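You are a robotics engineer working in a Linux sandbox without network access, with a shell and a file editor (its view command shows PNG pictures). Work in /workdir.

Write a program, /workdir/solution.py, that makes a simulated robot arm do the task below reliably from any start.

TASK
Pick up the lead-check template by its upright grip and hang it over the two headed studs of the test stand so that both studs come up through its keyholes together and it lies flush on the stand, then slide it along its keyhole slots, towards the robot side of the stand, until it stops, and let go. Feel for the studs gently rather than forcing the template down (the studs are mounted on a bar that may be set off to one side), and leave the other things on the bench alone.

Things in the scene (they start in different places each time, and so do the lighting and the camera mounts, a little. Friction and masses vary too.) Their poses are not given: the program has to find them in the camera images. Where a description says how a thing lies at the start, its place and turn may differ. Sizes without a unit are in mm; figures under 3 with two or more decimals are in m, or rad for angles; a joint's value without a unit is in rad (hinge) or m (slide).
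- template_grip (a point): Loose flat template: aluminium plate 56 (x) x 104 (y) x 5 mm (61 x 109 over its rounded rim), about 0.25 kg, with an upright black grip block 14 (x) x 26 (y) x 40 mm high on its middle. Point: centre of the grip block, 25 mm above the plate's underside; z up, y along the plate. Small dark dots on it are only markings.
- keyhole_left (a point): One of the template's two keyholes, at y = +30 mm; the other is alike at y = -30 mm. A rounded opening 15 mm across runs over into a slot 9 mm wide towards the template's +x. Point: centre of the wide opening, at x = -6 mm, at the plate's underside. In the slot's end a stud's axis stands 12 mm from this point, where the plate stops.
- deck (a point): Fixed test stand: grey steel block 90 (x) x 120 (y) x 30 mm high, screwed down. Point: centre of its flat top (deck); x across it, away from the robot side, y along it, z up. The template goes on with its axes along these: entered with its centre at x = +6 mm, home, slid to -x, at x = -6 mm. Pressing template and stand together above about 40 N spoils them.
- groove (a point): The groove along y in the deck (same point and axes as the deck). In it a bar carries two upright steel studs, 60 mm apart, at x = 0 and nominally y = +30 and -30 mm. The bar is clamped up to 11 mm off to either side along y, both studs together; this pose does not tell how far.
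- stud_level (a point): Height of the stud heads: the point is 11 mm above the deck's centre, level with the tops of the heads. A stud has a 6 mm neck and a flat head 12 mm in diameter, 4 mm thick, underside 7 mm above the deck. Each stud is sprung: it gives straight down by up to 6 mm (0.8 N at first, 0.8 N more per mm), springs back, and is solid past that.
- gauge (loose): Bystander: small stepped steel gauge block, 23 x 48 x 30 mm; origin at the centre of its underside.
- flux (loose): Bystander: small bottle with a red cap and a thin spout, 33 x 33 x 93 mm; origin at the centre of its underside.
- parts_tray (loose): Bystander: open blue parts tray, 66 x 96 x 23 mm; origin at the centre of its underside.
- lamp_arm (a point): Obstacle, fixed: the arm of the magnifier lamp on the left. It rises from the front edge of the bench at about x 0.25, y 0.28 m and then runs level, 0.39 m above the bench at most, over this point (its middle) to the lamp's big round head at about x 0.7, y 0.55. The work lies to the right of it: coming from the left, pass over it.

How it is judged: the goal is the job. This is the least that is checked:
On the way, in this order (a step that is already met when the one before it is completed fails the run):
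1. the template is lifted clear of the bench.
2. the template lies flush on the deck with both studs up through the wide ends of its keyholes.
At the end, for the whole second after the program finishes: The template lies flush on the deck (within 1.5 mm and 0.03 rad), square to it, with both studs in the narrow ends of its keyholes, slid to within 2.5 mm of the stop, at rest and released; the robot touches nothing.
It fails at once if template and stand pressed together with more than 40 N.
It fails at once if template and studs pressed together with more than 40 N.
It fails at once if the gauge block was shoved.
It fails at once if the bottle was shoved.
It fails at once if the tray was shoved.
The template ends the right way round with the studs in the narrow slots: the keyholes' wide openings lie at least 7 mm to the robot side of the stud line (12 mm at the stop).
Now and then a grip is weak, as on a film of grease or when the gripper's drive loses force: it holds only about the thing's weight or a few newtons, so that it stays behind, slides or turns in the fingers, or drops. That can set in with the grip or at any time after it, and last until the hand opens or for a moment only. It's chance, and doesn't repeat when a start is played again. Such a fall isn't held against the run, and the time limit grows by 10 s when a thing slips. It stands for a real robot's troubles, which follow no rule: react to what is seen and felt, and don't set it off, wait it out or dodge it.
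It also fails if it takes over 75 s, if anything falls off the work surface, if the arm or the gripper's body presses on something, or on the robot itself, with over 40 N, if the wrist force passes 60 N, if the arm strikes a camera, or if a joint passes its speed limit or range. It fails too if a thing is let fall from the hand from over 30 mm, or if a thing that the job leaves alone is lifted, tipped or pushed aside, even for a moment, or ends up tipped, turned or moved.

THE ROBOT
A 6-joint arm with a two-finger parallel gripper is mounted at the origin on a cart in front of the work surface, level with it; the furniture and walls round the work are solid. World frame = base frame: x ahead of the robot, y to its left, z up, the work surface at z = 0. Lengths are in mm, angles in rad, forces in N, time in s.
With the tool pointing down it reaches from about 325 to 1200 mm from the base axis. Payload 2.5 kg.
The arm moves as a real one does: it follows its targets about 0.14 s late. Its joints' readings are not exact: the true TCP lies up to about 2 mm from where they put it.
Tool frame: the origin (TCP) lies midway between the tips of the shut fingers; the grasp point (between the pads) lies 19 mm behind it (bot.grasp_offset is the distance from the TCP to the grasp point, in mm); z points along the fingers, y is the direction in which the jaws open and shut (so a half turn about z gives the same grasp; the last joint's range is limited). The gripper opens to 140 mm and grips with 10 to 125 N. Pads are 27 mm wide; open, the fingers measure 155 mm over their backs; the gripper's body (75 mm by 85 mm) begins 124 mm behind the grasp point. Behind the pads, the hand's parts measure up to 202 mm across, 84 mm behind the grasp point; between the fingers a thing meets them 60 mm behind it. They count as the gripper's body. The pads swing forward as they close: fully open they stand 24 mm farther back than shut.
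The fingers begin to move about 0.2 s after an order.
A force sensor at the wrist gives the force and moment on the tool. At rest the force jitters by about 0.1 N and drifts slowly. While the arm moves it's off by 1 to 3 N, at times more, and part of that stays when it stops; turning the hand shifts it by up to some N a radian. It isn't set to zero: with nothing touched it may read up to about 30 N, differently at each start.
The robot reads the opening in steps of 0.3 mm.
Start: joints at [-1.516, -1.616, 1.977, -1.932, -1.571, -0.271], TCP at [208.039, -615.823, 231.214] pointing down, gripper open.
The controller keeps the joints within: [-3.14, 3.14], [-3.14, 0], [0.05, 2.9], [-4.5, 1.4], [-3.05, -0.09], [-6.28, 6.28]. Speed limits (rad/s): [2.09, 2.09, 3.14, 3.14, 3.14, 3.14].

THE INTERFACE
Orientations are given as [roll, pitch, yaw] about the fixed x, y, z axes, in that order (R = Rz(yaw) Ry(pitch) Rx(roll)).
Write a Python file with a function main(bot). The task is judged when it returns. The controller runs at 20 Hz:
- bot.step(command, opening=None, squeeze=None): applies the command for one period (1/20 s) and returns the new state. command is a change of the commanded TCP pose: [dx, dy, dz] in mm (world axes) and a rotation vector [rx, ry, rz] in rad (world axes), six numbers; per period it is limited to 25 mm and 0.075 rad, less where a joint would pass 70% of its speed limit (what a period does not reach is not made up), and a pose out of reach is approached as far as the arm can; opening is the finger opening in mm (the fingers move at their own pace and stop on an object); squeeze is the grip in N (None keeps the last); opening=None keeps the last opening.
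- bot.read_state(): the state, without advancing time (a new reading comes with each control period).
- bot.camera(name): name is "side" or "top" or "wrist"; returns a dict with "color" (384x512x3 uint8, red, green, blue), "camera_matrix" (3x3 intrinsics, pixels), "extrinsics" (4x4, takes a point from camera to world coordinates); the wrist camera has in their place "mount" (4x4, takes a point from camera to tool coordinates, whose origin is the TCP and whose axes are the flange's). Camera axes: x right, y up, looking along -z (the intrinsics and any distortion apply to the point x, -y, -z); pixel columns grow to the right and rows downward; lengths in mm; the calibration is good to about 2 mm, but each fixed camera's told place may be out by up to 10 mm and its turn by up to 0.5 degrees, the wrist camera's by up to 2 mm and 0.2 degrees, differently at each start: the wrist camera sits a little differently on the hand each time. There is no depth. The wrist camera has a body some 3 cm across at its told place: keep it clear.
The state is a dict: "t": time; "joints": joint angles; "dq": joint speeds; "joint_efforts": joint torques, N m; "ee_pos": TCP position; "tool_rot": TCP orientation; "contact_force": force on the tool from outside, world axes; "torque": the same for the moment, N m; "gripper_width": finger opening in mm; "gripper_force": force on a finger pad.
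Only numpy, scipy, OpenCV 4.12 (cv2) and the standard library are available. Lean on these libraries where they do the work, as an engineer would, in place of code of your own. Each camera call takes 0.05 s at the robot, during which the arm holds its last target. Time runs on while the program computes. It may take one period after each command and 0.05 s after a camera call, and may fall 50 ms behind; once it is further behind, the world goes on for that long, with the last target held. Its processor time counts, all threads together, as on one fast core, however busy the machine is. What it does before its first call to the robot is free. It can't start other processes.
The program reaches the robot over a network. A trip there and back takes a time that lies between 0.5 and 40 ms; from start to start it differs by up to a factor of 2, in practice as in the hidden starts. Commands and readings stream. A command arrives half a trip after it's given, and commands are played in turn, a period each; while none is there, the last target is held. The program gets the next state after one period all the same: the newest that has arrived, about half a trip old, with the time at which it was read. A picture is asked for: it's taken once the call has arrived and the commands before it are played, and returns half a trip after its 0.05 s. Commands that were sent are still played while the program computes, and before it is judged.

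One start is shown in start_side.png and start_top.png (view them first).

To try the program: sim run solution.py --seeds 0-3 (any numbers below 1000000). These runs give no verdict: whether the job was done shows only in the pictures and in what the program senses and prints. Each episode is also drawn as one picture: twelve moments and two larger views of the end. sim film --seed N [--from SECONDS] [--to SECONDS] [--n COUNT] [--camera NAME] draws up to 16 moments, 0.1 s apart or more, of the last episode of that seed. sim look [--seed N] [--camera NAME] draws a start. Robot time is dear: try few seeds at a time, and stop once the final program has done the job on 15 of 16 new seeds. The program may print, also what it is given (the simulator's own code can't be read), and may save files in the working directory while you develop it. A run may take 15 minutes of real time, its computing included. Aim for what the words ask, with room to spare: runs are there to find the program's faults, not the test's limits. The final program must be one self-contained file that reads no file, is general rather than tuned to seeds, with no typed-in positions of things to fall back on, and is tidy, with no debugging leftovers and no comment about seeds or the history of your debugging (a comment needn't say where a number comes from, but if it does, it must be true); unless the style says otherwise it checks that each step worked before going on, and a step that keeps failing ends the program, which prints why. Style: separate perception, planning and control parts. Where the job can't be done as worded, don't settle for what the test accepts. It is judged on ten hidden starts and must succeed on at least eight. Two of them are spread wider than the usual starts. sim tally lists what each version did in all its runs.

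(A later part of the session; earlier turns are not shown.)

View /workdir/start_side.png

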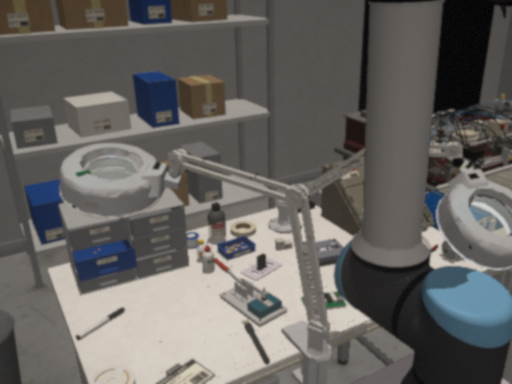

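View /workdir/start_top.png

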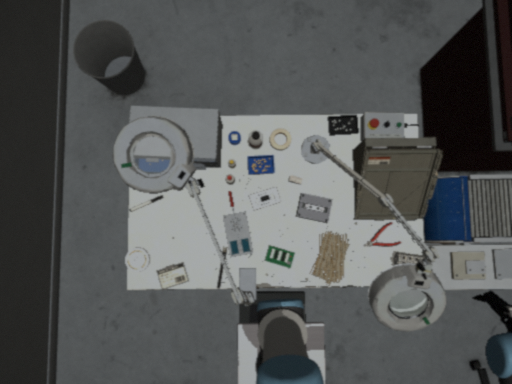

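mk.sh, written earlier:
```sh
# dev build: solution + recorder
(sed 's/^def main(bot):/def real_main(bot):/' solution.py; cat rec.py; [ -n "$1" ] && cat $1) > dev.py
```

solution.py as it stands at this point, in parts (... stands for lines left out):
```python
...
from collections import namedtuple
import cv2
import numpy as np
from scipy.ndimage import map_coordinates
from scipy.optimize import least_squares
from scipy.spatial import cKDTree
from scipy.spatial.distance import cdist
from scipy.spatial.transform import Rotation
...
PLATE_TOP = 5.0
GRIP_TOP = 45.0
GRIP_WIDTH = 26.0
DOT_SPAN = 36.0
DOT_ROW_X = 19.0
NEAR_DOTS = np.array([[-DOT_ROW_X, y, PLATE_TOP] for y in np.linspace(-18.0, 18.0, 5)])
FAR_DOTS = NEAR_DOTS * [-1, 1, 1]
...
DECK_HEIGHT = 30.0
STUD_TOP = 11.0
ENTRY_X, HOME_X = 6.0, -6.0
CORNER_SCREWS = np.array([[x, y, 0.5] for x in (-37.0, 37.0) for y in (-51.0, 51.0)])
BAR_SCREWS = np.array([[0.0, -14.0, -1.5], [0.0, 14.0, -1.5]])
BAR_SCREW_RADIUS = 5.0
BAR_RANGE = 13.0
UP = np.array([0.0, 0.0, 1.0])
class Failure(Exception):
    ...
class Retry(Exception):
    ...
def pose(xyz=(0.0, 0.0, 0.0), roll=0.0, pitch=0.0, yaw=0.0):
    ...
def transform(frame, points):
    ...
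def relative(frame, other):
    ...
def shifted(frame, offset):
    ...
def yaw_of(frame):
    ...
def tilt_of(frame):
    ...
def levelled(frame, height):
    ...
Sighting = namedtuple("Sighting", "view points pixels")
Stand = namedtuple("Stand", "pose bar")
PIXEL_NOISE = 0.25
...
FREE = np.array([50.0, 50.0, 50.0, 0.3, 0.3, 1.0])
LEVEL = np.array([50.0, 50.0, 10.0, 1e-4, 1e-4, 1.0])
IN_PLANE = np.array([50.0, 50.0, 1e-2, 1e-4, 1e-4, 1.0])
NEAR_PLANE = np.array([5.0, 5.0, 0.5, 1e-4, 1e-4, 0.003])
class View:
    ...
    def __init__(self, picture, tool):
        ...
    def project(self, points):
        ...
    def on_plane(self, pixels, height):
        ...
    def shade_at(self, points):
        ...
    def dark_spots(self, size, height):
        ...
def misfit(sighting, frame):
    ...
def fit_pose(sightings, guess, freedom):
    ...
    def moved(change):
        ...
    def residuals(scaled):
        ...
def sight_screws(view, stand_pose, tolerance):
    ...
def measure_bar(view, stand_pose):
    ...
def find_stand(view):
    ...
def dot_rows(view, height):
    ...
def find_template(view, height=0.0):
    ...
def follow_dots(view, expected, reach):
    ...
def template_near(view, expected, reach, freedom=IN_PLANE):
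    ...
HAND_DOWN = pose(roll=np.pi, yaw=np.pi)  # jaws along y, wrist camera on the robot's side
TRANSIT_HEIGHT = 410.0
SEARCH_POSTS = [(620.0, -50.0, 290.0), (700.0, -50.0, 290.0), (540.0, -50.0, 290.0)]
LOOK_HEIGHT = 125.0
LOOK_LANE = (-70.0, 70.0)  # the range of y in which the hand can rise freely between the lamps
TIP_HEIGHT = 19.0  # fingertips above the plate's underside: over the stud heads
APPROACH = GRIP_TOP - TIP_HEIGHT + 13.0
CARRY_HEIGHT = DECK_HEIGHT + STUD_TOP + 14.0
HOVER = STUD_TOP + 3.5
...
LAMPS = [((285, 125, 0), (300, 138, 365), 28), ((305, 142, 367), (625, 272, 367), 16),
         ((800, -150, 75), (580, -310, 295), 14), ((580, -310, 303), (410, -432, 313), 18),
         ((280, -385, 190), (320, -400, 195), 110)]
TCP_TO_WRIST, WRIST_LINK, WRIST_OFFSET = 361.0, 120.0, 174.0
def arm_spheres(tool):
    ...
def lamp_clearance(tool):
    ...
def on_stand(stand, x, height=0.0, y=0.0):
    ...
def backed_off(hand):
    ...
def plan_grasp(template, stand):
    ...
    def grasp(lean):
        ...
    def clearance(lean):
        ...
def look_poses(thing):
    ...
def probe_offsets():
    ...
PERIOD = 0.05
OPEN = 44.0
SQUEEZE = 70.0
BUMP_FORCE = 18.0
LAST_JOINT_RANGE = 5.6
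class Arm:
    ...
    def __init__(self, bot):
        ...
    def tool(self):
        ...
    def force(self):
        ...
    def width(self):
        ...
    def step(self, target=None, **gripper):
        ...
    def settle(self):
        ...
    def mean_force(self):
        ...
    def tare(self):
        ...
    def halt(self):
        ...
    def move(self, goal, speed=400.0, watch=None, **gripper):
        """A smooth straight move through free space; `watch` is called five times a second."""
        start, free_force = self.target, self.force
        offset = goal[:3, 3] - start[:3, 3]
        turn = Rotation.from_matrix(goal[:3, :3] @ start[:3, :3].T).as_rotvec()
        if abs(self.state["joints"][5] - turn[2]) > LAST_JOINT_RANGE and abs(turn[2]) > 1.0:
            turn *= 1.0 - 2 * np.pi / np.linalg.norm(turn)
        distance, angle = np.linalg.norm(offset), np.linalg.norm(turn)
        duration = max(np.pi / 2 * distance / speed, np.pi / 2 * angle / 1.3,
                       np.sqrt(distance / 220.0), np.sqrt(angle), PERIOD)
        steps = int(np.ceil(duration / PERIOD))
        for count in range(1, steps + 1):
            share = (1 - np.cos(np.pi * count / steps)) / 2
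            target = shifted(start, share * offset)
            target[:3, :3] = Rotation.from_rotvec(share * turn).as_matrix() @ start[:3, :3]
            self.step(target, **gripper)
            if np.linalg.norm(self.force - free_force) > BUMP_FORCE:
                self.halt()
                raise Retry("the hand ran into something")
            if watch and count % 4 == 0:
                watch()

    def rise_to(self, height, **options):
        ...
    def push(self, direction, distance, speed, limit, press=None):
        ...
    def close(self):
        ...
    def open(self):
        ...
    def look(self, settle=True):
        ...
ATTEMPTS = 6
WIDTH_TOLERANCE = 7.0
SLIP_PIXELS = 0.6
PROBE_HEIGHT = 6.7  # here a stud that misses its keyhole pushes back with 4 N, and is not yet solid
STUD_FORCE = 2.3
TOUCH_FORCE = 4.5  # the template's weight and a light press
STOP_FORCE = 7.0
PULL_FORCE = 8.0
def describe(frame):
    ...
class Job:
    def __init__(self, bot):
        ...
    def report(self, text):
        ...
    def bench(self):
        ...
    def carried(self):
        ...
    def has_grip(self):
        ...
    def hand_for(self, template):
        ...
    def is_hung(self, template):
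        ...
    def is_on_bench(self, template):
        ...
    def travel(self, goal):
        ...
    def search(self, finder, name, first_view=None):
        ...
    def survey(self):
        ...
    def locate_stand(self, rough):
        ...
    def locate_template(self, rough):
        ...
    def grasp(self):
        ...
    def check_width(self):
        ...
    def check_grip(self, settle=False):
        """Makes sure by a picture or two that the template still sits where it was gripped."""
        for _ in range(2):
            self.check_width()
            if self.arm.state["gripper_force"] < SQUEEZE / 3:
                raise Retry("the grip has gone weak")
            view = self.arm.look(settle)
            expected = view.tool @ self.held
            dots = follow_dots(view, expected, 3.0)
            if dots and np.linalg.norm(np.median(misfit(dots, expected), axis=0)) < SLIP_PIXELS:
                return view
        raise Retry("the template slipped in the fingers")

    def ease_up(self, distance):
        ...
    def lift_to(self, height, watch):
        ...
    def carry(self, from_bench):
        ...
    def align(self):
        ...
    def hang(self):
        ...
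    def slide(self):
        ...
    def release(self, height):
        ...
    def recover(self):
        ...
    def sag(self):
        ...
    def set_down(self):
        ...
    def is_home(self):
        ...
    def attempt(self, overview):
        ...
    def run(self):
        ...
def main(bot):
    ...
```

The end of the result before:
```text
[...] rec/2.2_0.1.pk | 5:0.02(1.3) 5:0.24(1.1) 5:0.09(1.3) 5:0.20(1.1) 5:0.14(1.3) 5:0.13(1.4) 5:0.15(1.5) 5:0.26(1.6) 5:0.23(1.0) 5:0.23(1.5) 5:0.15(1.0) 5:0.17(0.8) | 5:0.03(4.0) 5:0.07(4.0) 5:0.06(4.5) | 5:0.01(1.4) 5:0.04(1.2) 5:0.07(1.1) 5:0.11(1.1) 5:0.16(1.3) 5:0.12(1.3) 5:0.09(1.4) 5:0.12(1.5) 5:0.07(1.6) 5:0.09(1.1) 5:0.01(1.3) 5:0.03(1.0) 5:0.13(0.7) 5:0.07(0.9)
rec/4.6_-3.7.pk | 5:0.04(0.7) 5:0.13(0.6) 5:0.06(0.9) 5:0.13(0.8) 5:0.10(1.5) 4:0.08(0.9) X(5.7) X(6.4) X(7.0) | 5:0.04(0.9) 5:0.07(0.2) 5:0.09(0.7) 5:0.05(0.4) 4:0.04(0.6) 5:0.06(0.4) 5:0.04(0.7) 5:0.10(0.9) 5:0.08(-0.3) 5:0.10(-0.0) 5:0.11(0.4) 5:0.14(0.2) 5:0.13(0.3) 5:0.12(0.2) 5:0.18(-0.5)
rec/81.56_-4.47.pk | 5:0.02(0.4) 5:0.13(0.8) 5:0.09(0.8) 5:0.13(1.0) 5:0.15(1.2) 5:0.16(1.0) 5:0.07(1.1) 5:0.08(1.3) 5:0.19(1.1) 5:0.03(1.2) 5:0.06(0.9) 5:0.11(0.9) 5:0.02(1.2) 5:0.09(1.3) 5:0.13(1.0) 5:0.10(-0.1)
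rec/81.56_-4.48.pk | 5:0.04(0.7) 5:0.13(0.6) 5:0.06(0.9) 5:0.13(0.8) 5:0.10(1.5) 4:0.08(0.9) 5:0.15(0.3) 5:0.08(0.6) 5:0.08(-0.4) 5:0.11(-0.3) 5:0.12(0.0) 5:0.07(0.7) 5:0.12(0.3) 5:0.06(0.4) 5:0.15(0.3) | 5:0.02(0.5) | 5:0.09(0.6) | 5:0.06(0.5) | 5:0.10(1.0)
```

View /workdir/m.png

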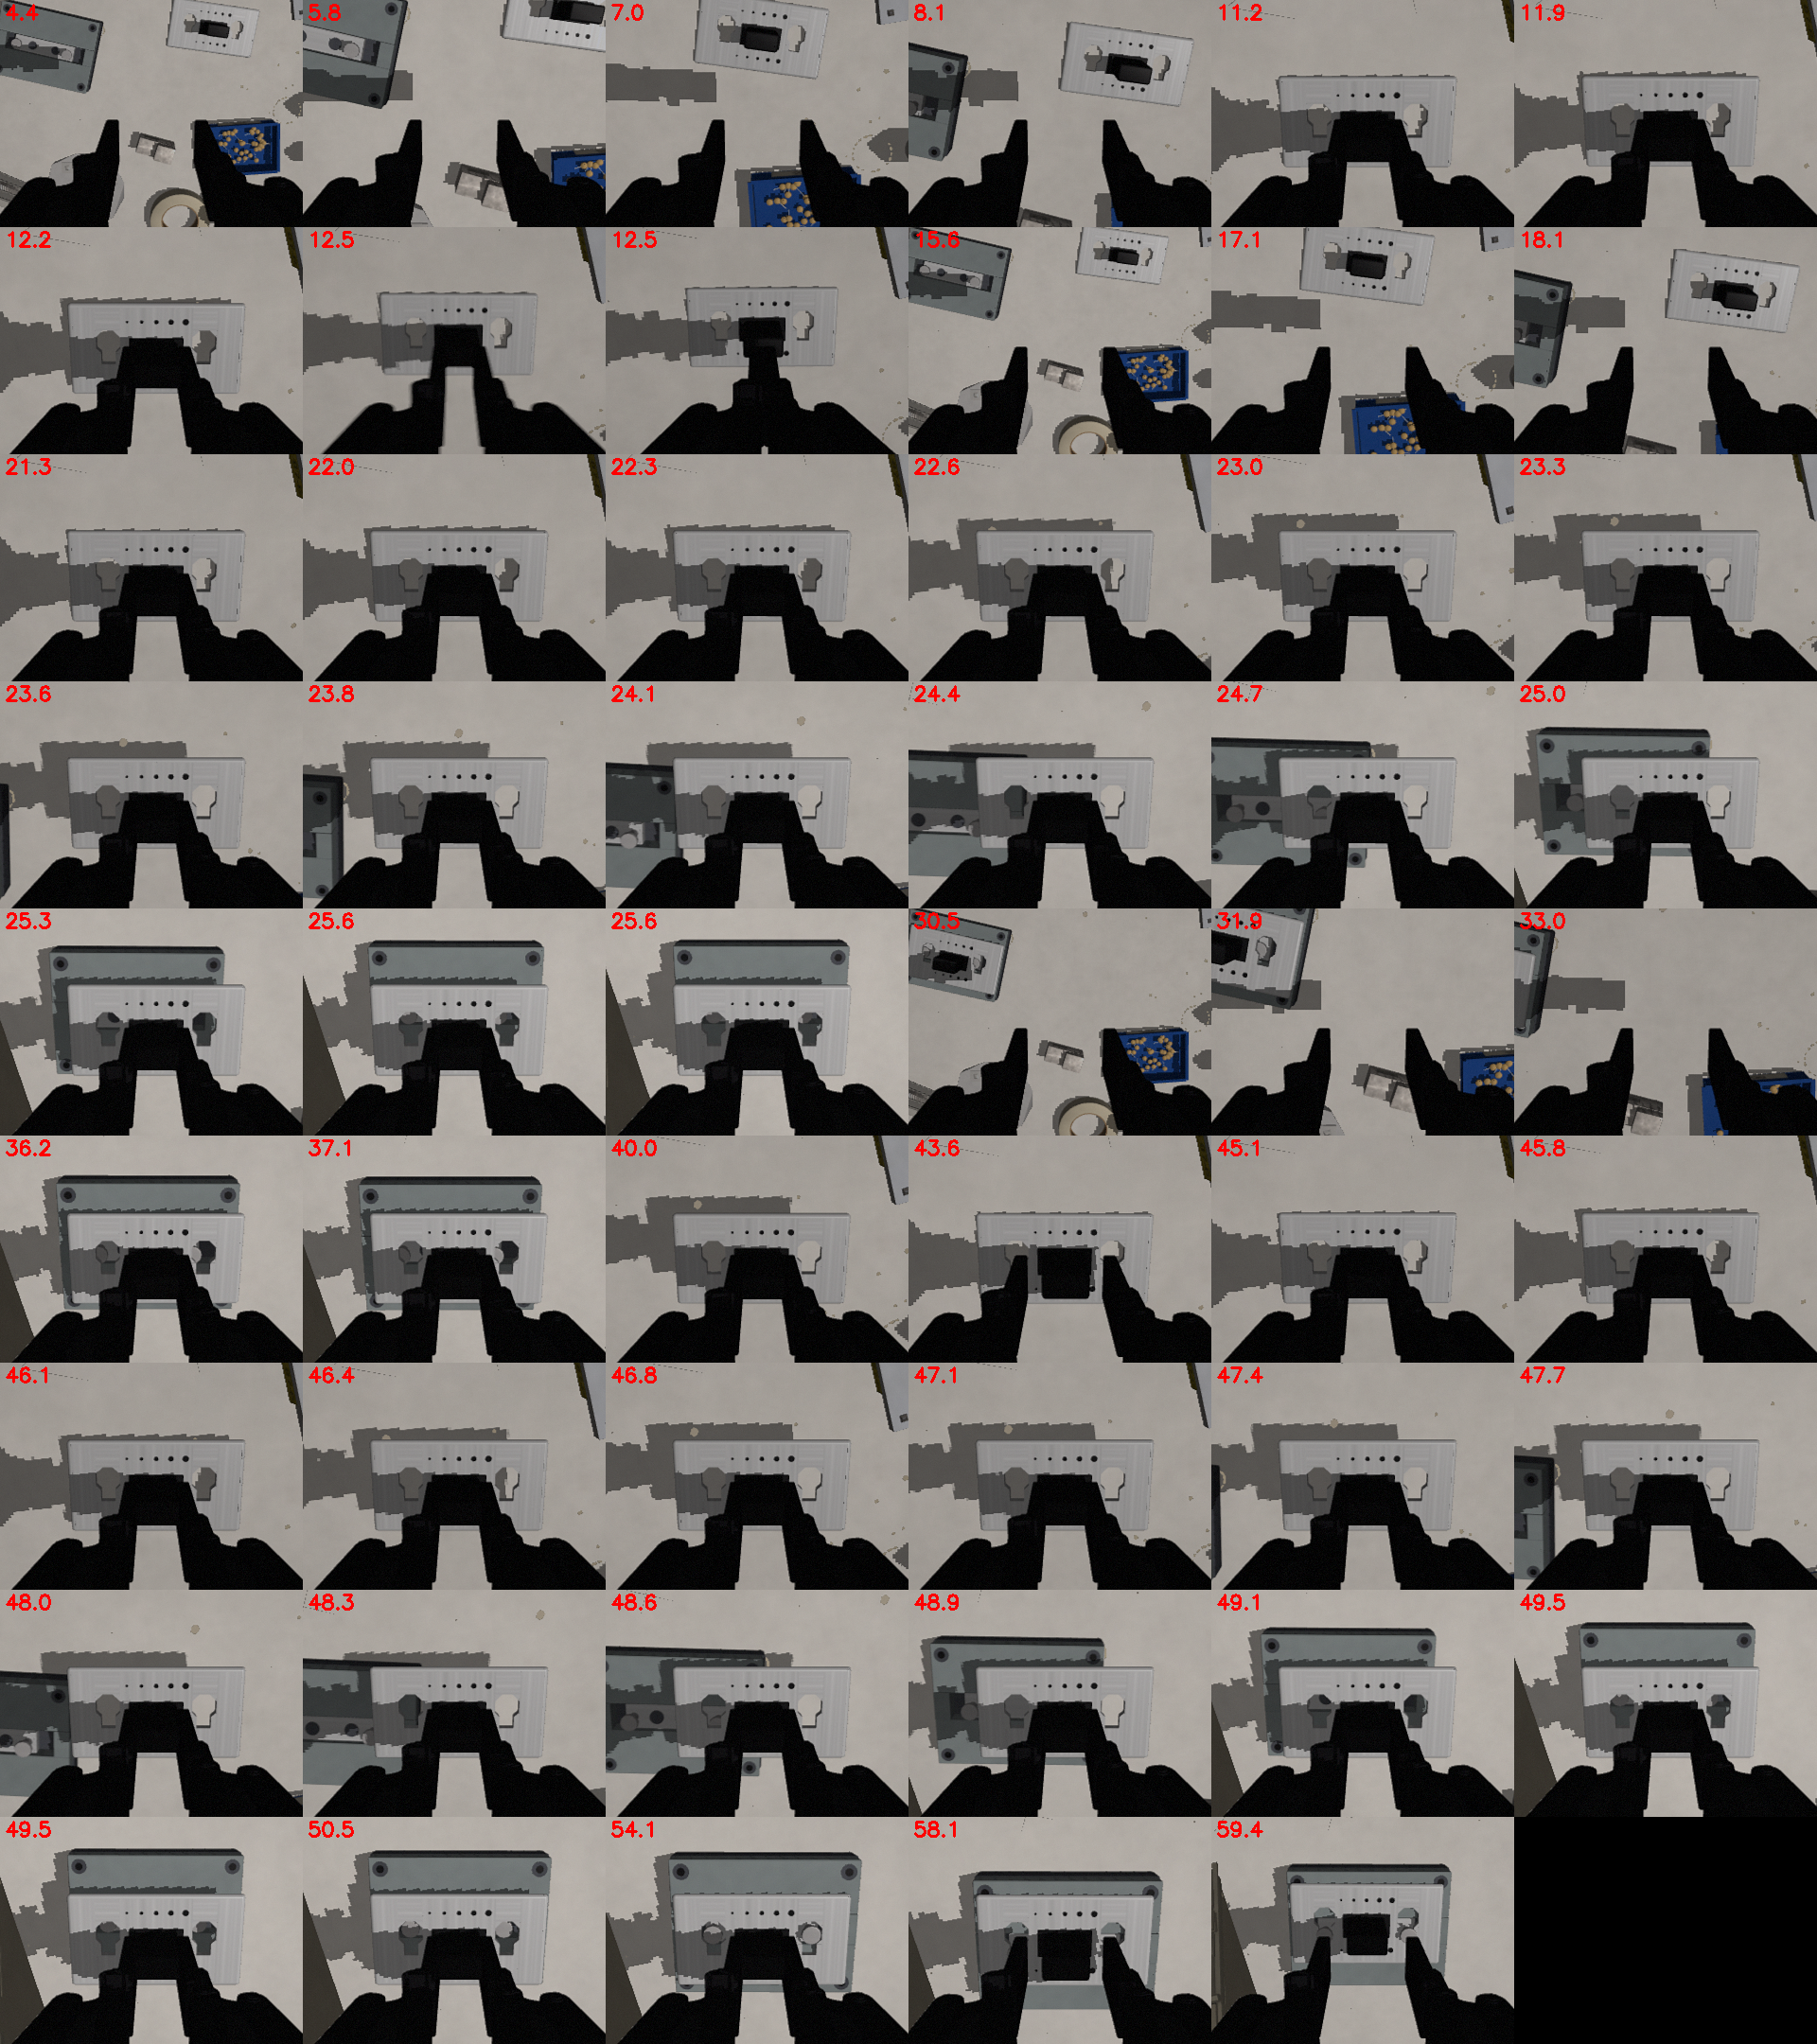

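```bash
cd /workdir; sed -i 's|< SQUEEZE / 3:|< 0.65 * SQUEEZE:|' solution.py; sed -n '25,330p' solution.py | sed -n '50,300p'; sim run solution.py --seeds 1000-1003
```

```text
def tilt_of(frame):
    return np.arccos(np.clip(frame[2, 2], -1.0, 1.0))


def levelled(frame, height):
    return pose([frame[0, 3], frame[1, 3], height], yaw=yaw_of(frame))


# ======================================================================================
# Perception
# ======================================================================================

Sighting = namedtuple("Sighting", "view points pixels")
Stand = namedtuple("Stand", "pose bar")

PIXEL_NOISE = 0.25
# How far a fit may stray from its guess: x, y, z and the turns about them, in the thing's axes.
FREE = np.array([50.0, 50.0, 50.0, 0.3, 0.3, 1.0])
LEVEL = np.array([50.0, 50.0, 10.0, 1e-4, 1e-4, 1.0])
IN_PLANE = np.array([50.0, 50.0, 1e-2, 1e-4, 1e-4, 1.0])
NEAR_PLANE = np.array([5.0, 5.0, 0.5, 1e-4, 1e-4, 0.003])


class View:
    """A wrist picture with the poses of hand and camera at which it was taken."""

    def __init__(self, picture, tool):
        self.tool = tool
        self.camera = tool @ picture["mount"]
        self.matrix = picture["camera_matrix"]
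        gray = cv2.cvtColor(picture["color"], cv2.COLOR_RGB2GRAY).astype(np.float32)
        self.gray = cv2.GaussianBlur(gray, (0, 0), 0.5) + 8.0

    def project(self, points):
        local = (points - self.camera[:3, 3]) @ self.camera[:3, :3] * [1, -1, -1]
        return (local / local[..., 2:] @ self.matrix.T)[..., :2]

    def on_plane(self, pixels, height):
        """The world x, y at which the pixels' rays meet a level plane."""
        rays = np.c_[pixels, np.ones(len(pixels))] @ np.linalg.inv(self.matrix).T
        rays = rays * [1, -1, -1] @ self.camera[:3, :3].T
        return self.camera[:2, 3] + rays[:, :2] * (height - self.camera[2, 3]) / rays[:, 2:]

    def shade_at(self, points):
        """Brightness on a log scale, on which a contrast is the same in light and in shadow."""
        pixels = self.project(points)
        return np.log(map_coordinates(self.gray, [pixels[..., 1], pixels[..., 0]], order=1, mode="nearest"))

    def dark_spots(self, size, height):
        """Centres (pixels) and strengths of round dark spots under `size` across, at about `height`."""
        radius = max(2, round(size / 2 * self.matrix[0, 0] / (self.camera[2, 3] - height)))
        disc = cv2.getStructuringElement(cv2.MORPH_ELLIPSE, (2 * radius + 1,) * 2)
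        ground = cv2.morphologyEx(self.gray, cv2.MORPH_CLOSE, disc)
        # In reciprocal brightness a black marking stands out far more than a ragged shadow.
        depth = 1.0 / self.gray - 1.0 / ground
        smooth = cv2.GaussianBlur(depth, (0, 0), radius / 4)
        peaks = (smooth == cv2.dilate(smooth, disc)) & (smooth * ground > 0.07) & (ground > 28.0)
        centres = np.argwhere(peaks[radius:-radius, radius:-radius].T) + radius
        offsets = np.argwhere(disc.T) - radius
        window = centres[:, None] + offsets
        patches = depth[window[..., 1], window[..., 0]]
        weights = np.clip(patches - 0.4 * patches.max(axis=1, keepdims=True), 0.0, None)
        weights /= weights.sum(axis=1, keepdims=True)
        means = weights @ offsets
        spread = offsets - means[:, None]
        axes = np.linalg.eigvalsh(np.einsum("nk,nki,nkj->nij", weights, spread, spread)) + 0.3
        is_round = axes[:, 1] < 2.8 * axes[:, 0]
        return (centres + means)[is_round], patches.sum(axis=1)[is_round]


def misfit(sighting, frame):
    """How far, in pixels, each point was seen from where `frame` has it."""
    return sighting.pixels - sighting.view.project(transform(frame, sighting.points))


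def fit_pose(sightings, guess, freedom):
    """The pose near `guess` that best explains the sightings."""
    def moved(change):
        return guess @ pose(change[:3], *change[3:])

    def residuals(scaled):
        frame = moved(scaled * freedom)
        errors = [misfit(sighting, frame) for sighting in sightings]
        return np.r_[np.concatenate(errors).ravel() / PIXEL_NOISE, scaled]

    fit = least_squares(residuals, np.zeros(6), loss="soft_l1", f_scale=2.0, ftol=1e-4, max_nfev=30)
    return moved(fit.x * freedom)


def sight_screws(view, stand_pose, tolerance):
    """The corner screws that show within `tolerance` of where `stand_pose` has them."""
    screws = transform(stand_pose, CORNER_SCREWS)
    pixels, _ = view.dark_spots(8.5, screws[0, 2])
    distances, nearest = cKDTree(view.on_plane(pixels, screws[0, 2])).query(screws[:, :2])
    seen = distances < tolerance
    return Sighting(view, CORNER_SCREWS[seen], pixels[nearest[seen]])


def measure_bar(view, stand_pose):
    """The bar's offset along y, and the contrast with which its two screws show there."""
    offsets = np.arange(-BAR_RANGE, BAR_RANGE, 0.1)
    angles = np.linspace(0.0, 2 * np.pi, 32, endpoint=False)
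    ring = np.c_[np.cos(angles), np.sin(angles), np.zeros_like(angles)]
    centres = (np.outer(offsets, [0, 1, 0])[:, None] + BAR_SCREWS)[:, :, None]
    outside, inside = (view.shade_at(transform(stand_pose, centres + ring * (BAR_SCREW_RADIUS + gap)))
                       for gap in (0.8, -0.8))
    contrast = np.tanh((outside - inside) / 0.6).mean(axis=(1, 2))
    weights = np.clip(contrast - 0.8 * contrast.max(), 1e-9, None)
    return np.average(offsets, weights=weights), contrast.max()


def find_stand(view):
    """The stand in a picture, or None: at least three corner screws round the two on the bar."""
    pixels, _ = view.dark_spots(8.5, DECK_HEIGHT)
    spots = view.on_plane(pixels, DECK_HEIGHT)
    tree = cKDTree(spots)
    spacing = np.linalg.norm(CORNER_SCREWS[1] - CORNER_SCREWS[0])
    best, best_contrast = None, 0.4
    for right, left in np.argwhere(abs(cdist(spots, spots) - spacing) < 3.0):
        along = spots[left] - spots[right]
        if along[1] <= 0:
            continue
        side = pose([*spots[right], DECK_HEIGHT], yaw=np.arctan2(-along[0], along[1]))
        for corner in CORNER_SCREWS[::2]:
            guess = side @ pose(-corner)
            distances, nearest = tree.query(transform(guess, CORNER_SCREWS)[:, :2])
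            seen = distances < 3.5
            if seen.sum() < 3 or measure_bar(view, guess)[1] < 0.2:
                continue
            found = fit_pose([Sighting(view, CORNER_SCREWS[seen], pixels[nearest[seen]])], guess, LEVEL)
            bar, contrast = measure_bar(view, found)
            if contrast > best_contrast:
                best, best_contrast = Stand(found, bar), contrast
    return best


def dot_rows(view, height):
    """All rows of five evenly spaced, growing dots, as pixels from the smallest to the largest."""
    pixels, strengths = view.dark_spots(6.5, height)
    spots = view.on_plane(pixels, height)
    ends = np.argwhere(abs(cdist(spots, spots) - DOT_SPAN) < 0.25 * DOT_SPAN)
    share = np.linspace(0.0, 1.0, 5)[:, None]
    expected = spots[ends[:, 0], None] * (1 - share) + spots[ends[:, 1], None] * share
    distances, rows = cKDTree(spots).query(expected)
    return [pixels[row] for row in rows[distances.max(axis=1) < 1.0]
            if strengths[row[3:]].min() > strengths[row[:2]].max()
            and strengths[row[3:]].sum() > 1.8 * strengths[row[:2]].sum()]


def find_template(view, height=0.0):
    """A sighting of the template's dots and its rough pose, taken as level at `height`, or None."""
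    rows = dot_rows(view, height + PLATE_TOP)
    grip = np.array([[0.0, y, z] for y in (-8.0, 0.0, 8.0) for z in (PLATE_TOP, 20.0)])
    between_dots = np.array([0.0, DOT_SPAN / 8, 0.0])
    best, best_score = None, 0.0
    for row in rows:
        spots = view.on_plane(row, height + PLATE_TOP)
        along = spots[-1] - spots[0]
        middle = pose([*spots.mean(axis=0), height], yaw=np.arctan2(-along[0], along[1]))
        for dots, others in ((NEAR_DOTS, FAR_DOTS), (FAR_DOTS, NEAR_DOTS)):
            guess = middle @ pose([-dots[0, 0], 0.0, 0.0])
            score = (np.median(view.shade_at(transform(guess, dots + between_dots)))
                     - np.median(view.shade_at(transform(guess, grip))))
            if score < 0.35:
                continue
            sighting = Sighting(view, dots, row)
            for second in rows:
                gaps = view.on_plane(second, height + PLATE_TOP) - transform(guess, others)[:, :2]
                if np.linalg.norm(gaps, axis=1).max() < 14.0:
                    sighting = Sighting(view, np.r_[dots, others], np.r_[row, second])
                    score += 10.0
            if score > best_score:
                best, best_score = (sighting, guess), score
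    return best


def follow_dots(view, expected, reach):
    """The near row of dots, if it shows within `reach` along x of where `expected` has it.

    A shadow's edge may hide one of them. The jaws fix the row's place along y."""
    dots = transform(expected, NEAR_DOTS)
    pixels, _ = view.dark_spots(6.5, dots[2, 2])
    spots = view.on_plane(pixels, dots[2, 2])
    places = view.on_plane(view.project(dots), dots[2, 2])
    shifts = (spots[:, None] - places).reshape(-1, 2)
    shifts = shifts[np.all(np.abs(shifts @ expected[:2, :2]) < [reach, 4.4], axis=1)]
    if len(shifts) == 0:
        return None
    distances, nearest = cKDTree(spots).query(shifts[:, None] + places)
    best = np.minimum(distances, 2.0).sum(axis=1).argmin()
    seen = distances[best] < 2.0
    return Sighting(view, NEAR_DOTS[seen], pixels[nearest[best, seen]]) if seen.sum() >= 4 else None


def template_near(view, expected, reach, freedom=IN_PLANE):
    """The template's pose, if its near dots show close to where `expected` has them, or None."""
    dots = follow_dots(view, expected, reach)
    if dots is None:
        return None
    found = fit_pose([dots], expected, freedom)
    return found if np.sort(np.linalg.norm(misfit(dots, found), axis=1))[3] < 1.2 else None


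# ======================================================================================
# Planning
# ======================================================================================

HAND_DOWN = pose(roll=np.pi, yaw=np.pi)  # jaws along y, wrist camera on the robot's side
TRANSIT_HEIGHT = 410.0
SEARCH_POSTS = [(620.0, -50.0, 290.0), (700.0, -50.0, 290.0), (540.0, -50.0, 290.0)]
LOOK_HEIGHT = 125.0
LOOK_LANE = (-70.0, 70.0)  # the range of y in which the hand can rise freely between the lamps
TIP_HEIGHT = 19.0  # fingertips above the plate's underside: over the stud heads
APPROACH = GRIP_TOP - TIP_HEIGHT + 13.0
CARRY_HEIGHT = DECK_HEIGHT + STUD_TOP + 14.0
HOVER = STUD_TOP + 3.5

# The cell's two fixed lamps as capsules (end, end, radius), surveyed with the wrist camera.
LAMPS = [((285, 125, 0), (300, 138, 365), 28), ((305, 142, 367), (625, 272, 367), 16),
         ((800, -150, 75), (580, -310, 295), 14), ((580, -310, 303), (410, -432, 313), 18),
         ((280, -385, 190), (320, -400, 195), 110)]
TCP_TO_WRIST, WRIST_LINK, WRIST_OFFSET = 361.0, 120.0, 174.0


def arm_spheres(tool):
    """Centres and radii of spheres that cover fingers, gripper body, camera and wrist."""
    chains = [(transform(tool, np.array(ends, float)), radius) for ends, radius in [
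        *(([(0, side * 28, -10), (0, side * 42, -85)], 14) for side in (-1, 1)),
        *(([(0, side * 42, -85), (0, side * 52, -190)], 15) for side in (-1, 1)),
        ([(0, 0, -175), (0, 0, -TCP_TO_WRIST)], 46), ([(40, 0, -224), (82, 0, -224)], 20)]]
    wrist = tool[:3, 3] - TCP_TO_WRIST * tool[:3, 2]
    swing = np.arctan2(wrist[1], wrist[0]) - np.arcsin(min(1.0, WRIST_OFFSET / np.hypot(*wrist[:2])))
    right = np.array([np.sin(swing), -np.cos(swing), 0.0])
    back = np.cross(tool[:3, 2], right)
    back /= np.linalg.norm(back)
    elbow_side = wrist + WRIST_LINK * back
    chains += [((wrist, elbow_side + 20 * back), 48), ((elbow_side, elbow_side + 150 * right), 50)]
    return (np.concatenate([np.linspace(*ends, 10) for ends, _ in chains]),
            np.repeat([radius for _, radius in chains], 10))


def lamp_clearance(tool):
    centres, radii = arm_spheres(tool)
    gaps = []
    for start, end, radius in LAMPS:
        axis = np.subtract(end, start)
        share = np.clip((centres - start) @ axis / (axis @ axis), 0.0, 1.0)
        gaps.append(np.linalg.norm(centres - start - np.outer(share, axis), axis=1) - radii - radius)
    return np.min(gaps)


seed 1000: ran (25.66 s, 0.07 s of it while the program computed)
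  peaks (forces smoothed over 0.04 s; joint_speed as a share of its limit): {'wrist_N': 8.68, 'joint_speed': 0.67}
  printed:
      5.8 s  stand at (565.5, -161.1, 32.2), turned 0.124, tilted 0.00, bar set off by 4.0
      7.9 s  template at (632.2, 7.4, 2.2), turned -0.119, tilted 0.00
     12.6 s  template lifted
     19.3 s  template on the deck, felt at a height of 0.4
     22.3 s  the slide was stopped
     24.3 s  done: from the stop, the template lies at (-0.0, -0.1, -0.0), turned -0.009, tilted 0.00
seed 1001: ran (25.69 s, 0.06 s of it while the program computed)
  peaks (forces smoothed over 0.04 s; joint_speed as a share of its limit): {'wrist_N': 10.17, 'joint_speed': 0.67}
  printed:
      5.9 s  stand at (609.7, -176.3, 31.5), turned -0.204, tilted 0.00, bar set off by -0.1
      8.1 s  template at (504.4, -57.0, 1.5), turned 0.048, tilted 0.00
     12.8 s  template lifted
     19.1 s  template on the deck, felt at a height of 1.3
     22.3 s  the slide was stopped
     24.4 s  done: from the stop, the template lies at (0.0, 0.1, 0.0), turned -0.001, tilted 0.00
seed 1002: ran (26.77 s)
  peaks (forces smoothed over 0.04 s; joint_speed as a share of its limit): {'wrist_N': 8.97, 'joint_speed': 0.67}
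  printed:
      5.9 s  stand at (525.9, -11.0, 32.3), turned -0.195, tilted 0.00, bar set off by -4.8
      8.0 s  template at (562.4, -197.4, 2.3), turned -0.071, tilted 0.00
     13.2 s  template lifted
     20.2 s  template on the deck, felt at a height of 0.2
     23.3 s  the slide was stopped
     25.4 s  done: from the stop, the template lies at (-0.0, -0.1, 0.0), turned 0.001, tilted 0.00
seed 1003: ran (26.37 s, 0.4 s of it while the program computed)
  peaks (forces smoothed over 0.04 s; joint_speed as a share of its limit): {'wrist_N': 8.95, 'joint_speed': 0.67}
  printed:
      6.2 s  stand at (558.8, -159.5, 31.3), turned 0.047, tilted 0.00, bar set off by -2.1
      8.4 s  template at (588.4, 30.4, 1.3), turned 0.006, tilted 0.00
     13.1 s  template lifted
     19.9 s  template on the deck, felt at a height of 0.7
     23.1 s  the slide was stopped
     25.0 s  done: from the stop, the template lies at (-0.0, 0.2, 0.0), turned -0.004, tilted 0.00
seed 1000 drawn, picture: /workdir/pics/film_22_1000.png
seed 1001 drawn, picture: /workdir/pics/film_22_1001.png
seed 1002 drawn, picture: /workdir/pics/film_22_1002.png
seed 1003 drawn, picture: /workdir/pics/film_22_1003.png
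4 run
```

```bash
cd /workdir; python3 - <<'E'
s=open('solution.py').read()
def rep(a,b):
    global s
    assert a in s,a
    s=s.replace(a,b)
rep("surveyed with the wrist camera.","measured in camera pictures.")
i=s.index("def find_template");j=s.index("def follow_dots")
f=s[i:j].replace("view, height=0.0","view").replace("height + PLATE_TOP","PLATE_TOP").replace("spots.mean(axis=0), height]","spots.mean(axis=0), 0.0]").replace("taken as level at `height`","taken as flat on the bench")
f=f.replace('''or None."""''','''or None.

    The black grip tells on which side of a row the plate's middle lies; two rows beat one."""''')
s=s[:i]+f+s[j:]
rep('''    chains = [(transform(tool, np.array(ends, float)), radius) for ends, radius in [
        *(([(0, side * 28, -10), (0, side * 42, -85)], 14) for side in (-1, 1)),
        *(([(0, side * 42, -85), (0, side * 52, -190)], 15) for side in (-1, 1)),
        ([(0, 0, -175), (0, 0, -TCP_TO_WRIST)], 46), ([(40, 0, -224), (82, 0, -224)], 20)]]
''','''    chains = [(transform(tool, np.array([start, end], float)), radius) for start, end, radius in HAND]
''')
rep("WRIST_OFFSET = 361.0, 120.0, 174.0\n",'''WRIST_OFFSET = 361.0, 120.0, 174.0
# Fingers, knuckles, body and camera as capsules in the tool's frame.
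HAND = [((0, 28, -10), (0, 42, -85), 14), ((0, -28, -10), (0, -42, -85), 14),
        ((0, 42, -85), (0, 52, -190), 15), ((0, -42, -85), (0, -52, -190), 15),
        ((0, 0, -175), (0, 0, -TCP_TO_WRIST), 46), ((40, 0, -224), (82, 0, -224), 20)]
''')
rep('''    elbow_side = wrist + WRIST_LINK * back
    chains += [((wrist, elbow_side + 20 * back), 48), ((elbow_side, elbow_side + 150 * right), 50)]''','''    bend = wrist + WRIST_LINK * back
    chains += [((wrist, bend + 20 * back), 48), ((bend, bend + 150 * right), 50)]''')
rep("            turn *= 1.0 - 2 * np.pi / np.linalg.norm(turn)","            turn *= 1.0 - 2 * np.pi / np.linalg.norm(turn)  # the other way round")
open('solution.py','w').write(s)
E
cat > fR.py <<'E'
_ca=Job.carry;once=[]
def ca(s,b):
    if not once:
        once.append(1);a=s.arm;p=s.parking
        a.move(s.hand_for(shifted(p,50*UP)));a.move(s.hand_for(shifted(p,50*UP)@pose(yaw=2.9)))
        s.set_down();s.template=None
        raise Retry('injected half turn')
    _ca(s,b)
Job.carry=ca
E
sh mk.sh fR.py; sim run dev.py --seeds 38; python3 -m pyflakes solution.py; awk 'length>110' solution.py
```

```text
seed 38: ran (51.46 s, 0.13 s of it while the program computed)
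  peaks (forces smoothed over 0.04 s; joint_speed as a share of its limit): {'wrist_N': 8.92, 'joint_speed': 0.67}
  printed:
      5.9 s  stand at (583.8, 17.0, 31.8), turned -0.007, tilted 0.00, bar set off by -2.3
      8.1 s  template at (574.7, -131.1, 1.8), turned -0.010, tilted 0.00
     19.0 s  injected half turn
     28.1 s  template at (579.8, -132.0, 1.8), turned 2.888, tilted 0.00
     35.7 s  template lifted
     44.9 s  template on the deck, felt at a height of 0.9
     48.0 s  the slide was stopped
     50.1 s  done: from the stop, the template lies at (0.1, -0.2, 0.0), turned 0.001, tilted 0.00
    rec/5.5_1.4.pk
seed 38 drawn, picture: /workdir/pics/film_23_38.png
1 run
```

```bash
cd /workdir; md5sum solution.py; sim run solution.py --seeds 2000-2007 | grep -v drawn
```

```text
5c94fa999034d3061054d417f088a820  solution.py
seed 2000: ran (26.54 s, 0.07 s of it while the program computed)
  peaks (forces smoothed over 0.04 s; joint_speed as a share of its limit): {'wrist_N': 9.38, 'joint_speed': 0.67}
  printed:
      6.0 s  stand at (595.9, -2.3, 27.9), turned -0.057, tilted 0.00, bar set off by -11.0
      8.1 s  template at (608.0, -163.3, -2.1), turned 0.279, tilted 0.00
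     13.1 s  template lifted
     20.3 s  template on the deck, felt at a height of -1.8
     23.2 s  the slide was stopped
     25.2 s  done: from the stop, the template lies at (-0.1, 0.1, 0.0), turned -0.001, tilted 0.00
seed 2001: ran (25.99 s)
  peaks (forces smoothed over 0.04 s; joint_speed as a share of its limit): {'wrist_N': 8.93, 'joint_speed': 0.67}
  printed:
      5.8 s  stand at (585.7, -176.9, 31.9), turned 0.136, tilted 0.00, bar set off by -7.0
      7.9 s  template at (563.9, 11.0, 1.9), turned 0.068, tilted 0.00
     12.6 s  template lifted
     19.4 s  template on the deck, felt at a height of 0.7
     22.6 s  the slide was stopped
     24.7 s  done: from the stop, the template lies at (-0.0, 0.6, 0.0), turned 0.016, tilted 0.00
seed 2002: ran (25.87 s)
  peaks (forces smoothed over 0.04 s; joint_speed as a share of its limit): {'wrist_N': 9.34, 'joint_speed': 0.67}
  printed:
      5.9 s  stand at (640.5, -158.2, 32.1), turned -0.170, tilted 0.00, bar set off by 7.4
      8.2 s  template at (553.0, -34.4, 2.1), turned -0.169, tilted 0.00
     12.9 s  template lifted
     19.4 s  template on the deck, felt at a height of 0.8
     22.5 s  the slide was stopped
     24.5 s  done: from the stop, the template lies at (-0.1, 0.0, -0.0), turned 0.002, tilted 0.00
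seed 2003: ran (26.61 s, 0.17 s of it while the program computed)
  peaks (forces smoothed over 0.04 s; joint_speed as a share of its limit): {'wrist_N': 8.4, 'joint_speed': 0.67}
  printed:
      6.1 s  stand at (676.0, 37.6, 28.6), turned -0.136, tilted 0.00, bar set off by 0.2
      8.4 s  template at (584.4, -128.2, -1.4), turned -0.156, tilted 0.00
     13.3 s  template lifted
     20.2 s  template on the deck, felt at a height of 1.2
     23.3 s  the slide was stopped
     25.3 s  done: from the stop, the template lies at (0.2, 0.2, 0.0), turned -0.000, tilted 0.00
seed 2004: ran (29.72 s)
  peaks (forces smoothed over 0.04 s; joint_speed as a share of its limit): {'wrist_N': 9.44, 'joint_speed': 0.67}
  printed:
      5.8 s  stand at (554.3, -184.1, 30.9), turned 0.020, tilted 0.00, bar set off by 2.5
      7.8 s  template at (533.6, -18.5, 0.9), turned 0.261, tilted 0.00
     11.4 s  the grip has gone weak
     16.9 s  template lifted
     23.2 s  template on the deck, felt at a height of 1.1
     26.4 s  the slide was stopped
     28.4 s  done: from the stop, the template lies at (-0.2, -0.1, 0.0), turned 0.001, tilted 0.00
seed 2005: ran (26.35 s, 0.05 s of it while the program computed)
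  peaks (forces smoothed over 0.04 s; joint_speed as a share of its limit): {'wrist_N': 9.48, 'joint_speed': 0.67}
  printed:
      6.0 s  stand at (555.9, 16.0, 30.6), turned 0.087, tilted 0.00, bar set off by 8.9
      8.2 s  template at (592.7, -141.6, 0.6), turned -0.026, tilted 0.00
     13.1 s  template lifted
     19.9 s  template on the deck, felt at a height of -0.3
     23.0 s  the slide was stopped
     25.0 s  done: from the stop, the template lies at (-0.1, 0.1, 0.0), turned 0.000, tilted 0.00
seed 2006: ran (26.18 s)
  peaks (forces smoothed over 0.04 s; joint_speed as a share of its limit): {'wrist_N': 9.43, 'joint_speed': 0.67}
  printed:
      5.9 s  stand at (614.0, 34.2, 30.6), turned -0.048, tilted 0.00, bar set off by -4.2
      8.2 s  template at (573.4, -120.6, 0.6), turned -0.287, tilted 0.00
     13.1 s  template lifted
     19.7 s  template on the deck, felt at a height of 0.1
     22.8 s  the slide was stopped
     24.8 s  done: from the stop, the template lies at (0.1, 0.0, 0.0), turned -0.002, tilted 0.00
seed 2007: ran (30.32 s)
  peaks (forces smoothed over 0.04 s; joint_speed as a share of its limit): {'wrist_N': 9.05, 'joint_speed': 0.67}
  printed:
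      5.9 s  stand at (523.7, 1.0, 29.1), turned -0.203, tilted 0.00, bar set off by 1.4
      8.0 s  template at (585.4, -143.2, -0.9), turned -0.248, tilted 0.00
     12.3 s  the grip has gone weak
     17.6 s  template lifted
     24.0 s  template on the deck, felt at a height of 0.5
     27.0 s  the slide was stopped
     29.0 s  done: from the stop, the template lies at (0.3, 0.1, 0.0), turned -0.002, tilted 0.00
8 run
```

```bash
cd /workdir; sim run solution.py --seeds 2008-2015 | grep -v drawn; python3 - <<'E'
import cv2,glob,numpy as np
ims=[]
for s in range(2000,2016):
    f=sorted(glob.glob(f'pics/film_*_{s}.png'))[-1];im=cv2.imread(f)[675:,:600][90:330,140:460]
    im=cv2.resize(im,None,fx=1.5,fy=1.5,interpolation=2);cv2.putText(im,str(s),(5,25),0,.8,(0,0,255),2);ims.append(im)
cv2.imwrite('m.png',np.vstack([np.hstack(ims[i:i+4]) for i in range(0,16,4)]))
E
```

View /workdir/m.png

```text
seed 2008: ran (25.93 s)
  peaks (forces smoothed over 0.04 s; joint_speed as a share of its limit): {'wrist_N': 9.09, 'joint_speed': 0.67}
  printed:
      5.8 s  stand at (547.0, -176.7, 30.9), turned 0.214, tilted 0.00, bar set off by 6.1
      7.9 s  template at (541.4, -13.6, 0.9), turned -0.465, tilted 0.00
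     12.8 s  template lifted
     19.4 s  template on the deck, felt at a height of 0.4
     22.4 s  the slide was stopped
     24.6 s  done: from the stop, the template lies at (0.2, -0.1, 0.0), turned -0.001, tilted 0.00
seed 2009: ran (26.03 s)
  peaks (forces smoothed over 0.04 s; joint_speed as a share of its limit): {'wrist_N': 9.17, 'joint_speed': 0.67}
  printed:
      5.9 s  stand at (643.4, -177.3, 32.1), turned -0.106, tilted 0.00, bar set off by 8.1
      8.1 s  template at (528.4, -59.2, 2.1), turned -0.229, tilted 0.00
     12.9 s  template lifted
     19.6 s  template on the deck, felt at a height of 0.6
     22.7 s  the slide was stopped
     24.7 s  done: from the stop, the template lies at (-0.1, 0.1, 0.0), turned -0.003, tilted 0.00
seed 2010: ran (25.72 s, 0.05 s of it while the program computed)
  peaks (forces smoothed over 0.04 s; joint_speed as a share of its limit): {'wrist_N': 9.35, 'joint_speed': 0.67}
  printed:
      6.0 s  stand at (596.5, 29.9, 29.8), turned 0.181, tilted 0.00, bar set off by -9.0
      8.1 s  template at (594.9, -141.5, -0.2), turned 0.003, tilted 0.00
     12.8 s  template lifted
     19.3 s  template on the deck, felt at a height of 0.6
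     22.4 s  the slide was stopped
     24.4 s  done: from the stop, the template lies at (0.1, 0.1, 0.0), turned -0.002, tilted 0.00
seed 2011: ran (26.64 s, 0.33 s of it while the program computed)
  peaks (forces smoothed over 0.04 s; joint_speed as a share of its limit): {'wrist_N': 8.27, 'joint_speed': 0.67}
  printed:
      6.2 s  stand at (552.9, 9.9, 30.6), turned 0.197, tilted 0.00, bar set off by 1.9
      8.3 s  template at (599.6, -130.5, 0.6), turned 0.028, tilted 0.00
     13.2 s  template lifted
     19.9 s  template on the deck, felt at a height of -0.4
     23.4 s  no stop was felt
     25.3 s  done: from the stop, the template lies at (-0.4, 0.1, -0.0), turned 0.011, tilted 0.00
seed 2012: ran (27.56 s, 0.42 s of it while the program computed)
  peaks (forces smoothed over 0.04 s; joint_speed as a share of its limit): {'wrist_N': 8.49, 'joint_speed': 0.67}
  printed:
      6.3 s  stand at (569.0, -185.4, 33.4), turned -0.038, tilted 0.00, bar set off by -5.5
      8.7 s  template at (619.7, 43.7, 3.4), turned -0.030, tilted 0.00
     13.4 s  template lifted
     21.0 s  template on the deck, felt at a height of 0.8
     24.2 s  the slide was stopped
     26.2 s  done: from the stop, the template lies at (-0.1, 0.2, 0.0), turned -0.002, tilted 0.00
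seed 2013: ran (25.52 s)
  peaks (forces smoothed over 0.04 s; joint_speed as a share of its limit): {'wrist_N': 9.03, 'joint_speed': 0.67}
  printed:
      5.9 s  stand at (601.8, -162.0, 30.9), turned 0.225, tilted 0.00, bar set off by 3.9
      8.0 s  template at (613.7, -7.9, 0.9), turned 0.110, tilted 0.00
     12.7 s  template lifted
     19.1 s  template on the deck, felt at a height of 1.5
     22.2 s  the slide was stopped
     24.2 s  done: from the stop, the template lies at (0.3, 0.3, 0.0), turned 0.003, tilted 0.00
seed 2014: ran (26.33 s, 0.17 s of it while the program computed)
  peaks (forces smoothed over 0.04 s; joint_speed as a share of its limit): {'wrist_N': 9.35, 'joint_speed': 0.67}
  printed:
      5.9 s  stand at (626.7, 30.6, 29.1), turned 0.130, tilted 0.00, bar set off by -10.0
      8.2 s  template at (630.0, -174.3, -0.9), turned 0.126, tilted 0.00
     13.1 s  template lifted
     20.0 s  template on the deck, felt at a height of -0.1
     23.0 s  the slide was stopped
     25.0 s  done: from the stop, the template lies at (0.1, 0.2, 0.0), turned 0.000, tilted 0.00
seed 2015: ran (25.79 s, 0.16 s of it while the program computed)
  peaks (forces smoothed over 0.04 s; joint_speed as a share of its limit): {'wrist_N': 9.28, 'joint_speed': 0.67}
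  printed:
      6.0 s  stand at (522.3, 22.4, 31.5), turned 0.176, tilted 0.00, bar set off by -8.3
      8.2 s  template at (565.6, -119.5, 1.5), turned 0.437, tilted 0.00
     13.0 s  template lifted
     19.4 s  template on the deck, felt at a height of -0.2
     22.5 s  the slide was stopped
     24.5 s  done: from the stop, the template lies at (-0.0, -0.0, 0.0), turned 0.000, tilted 0.00
8 run
```

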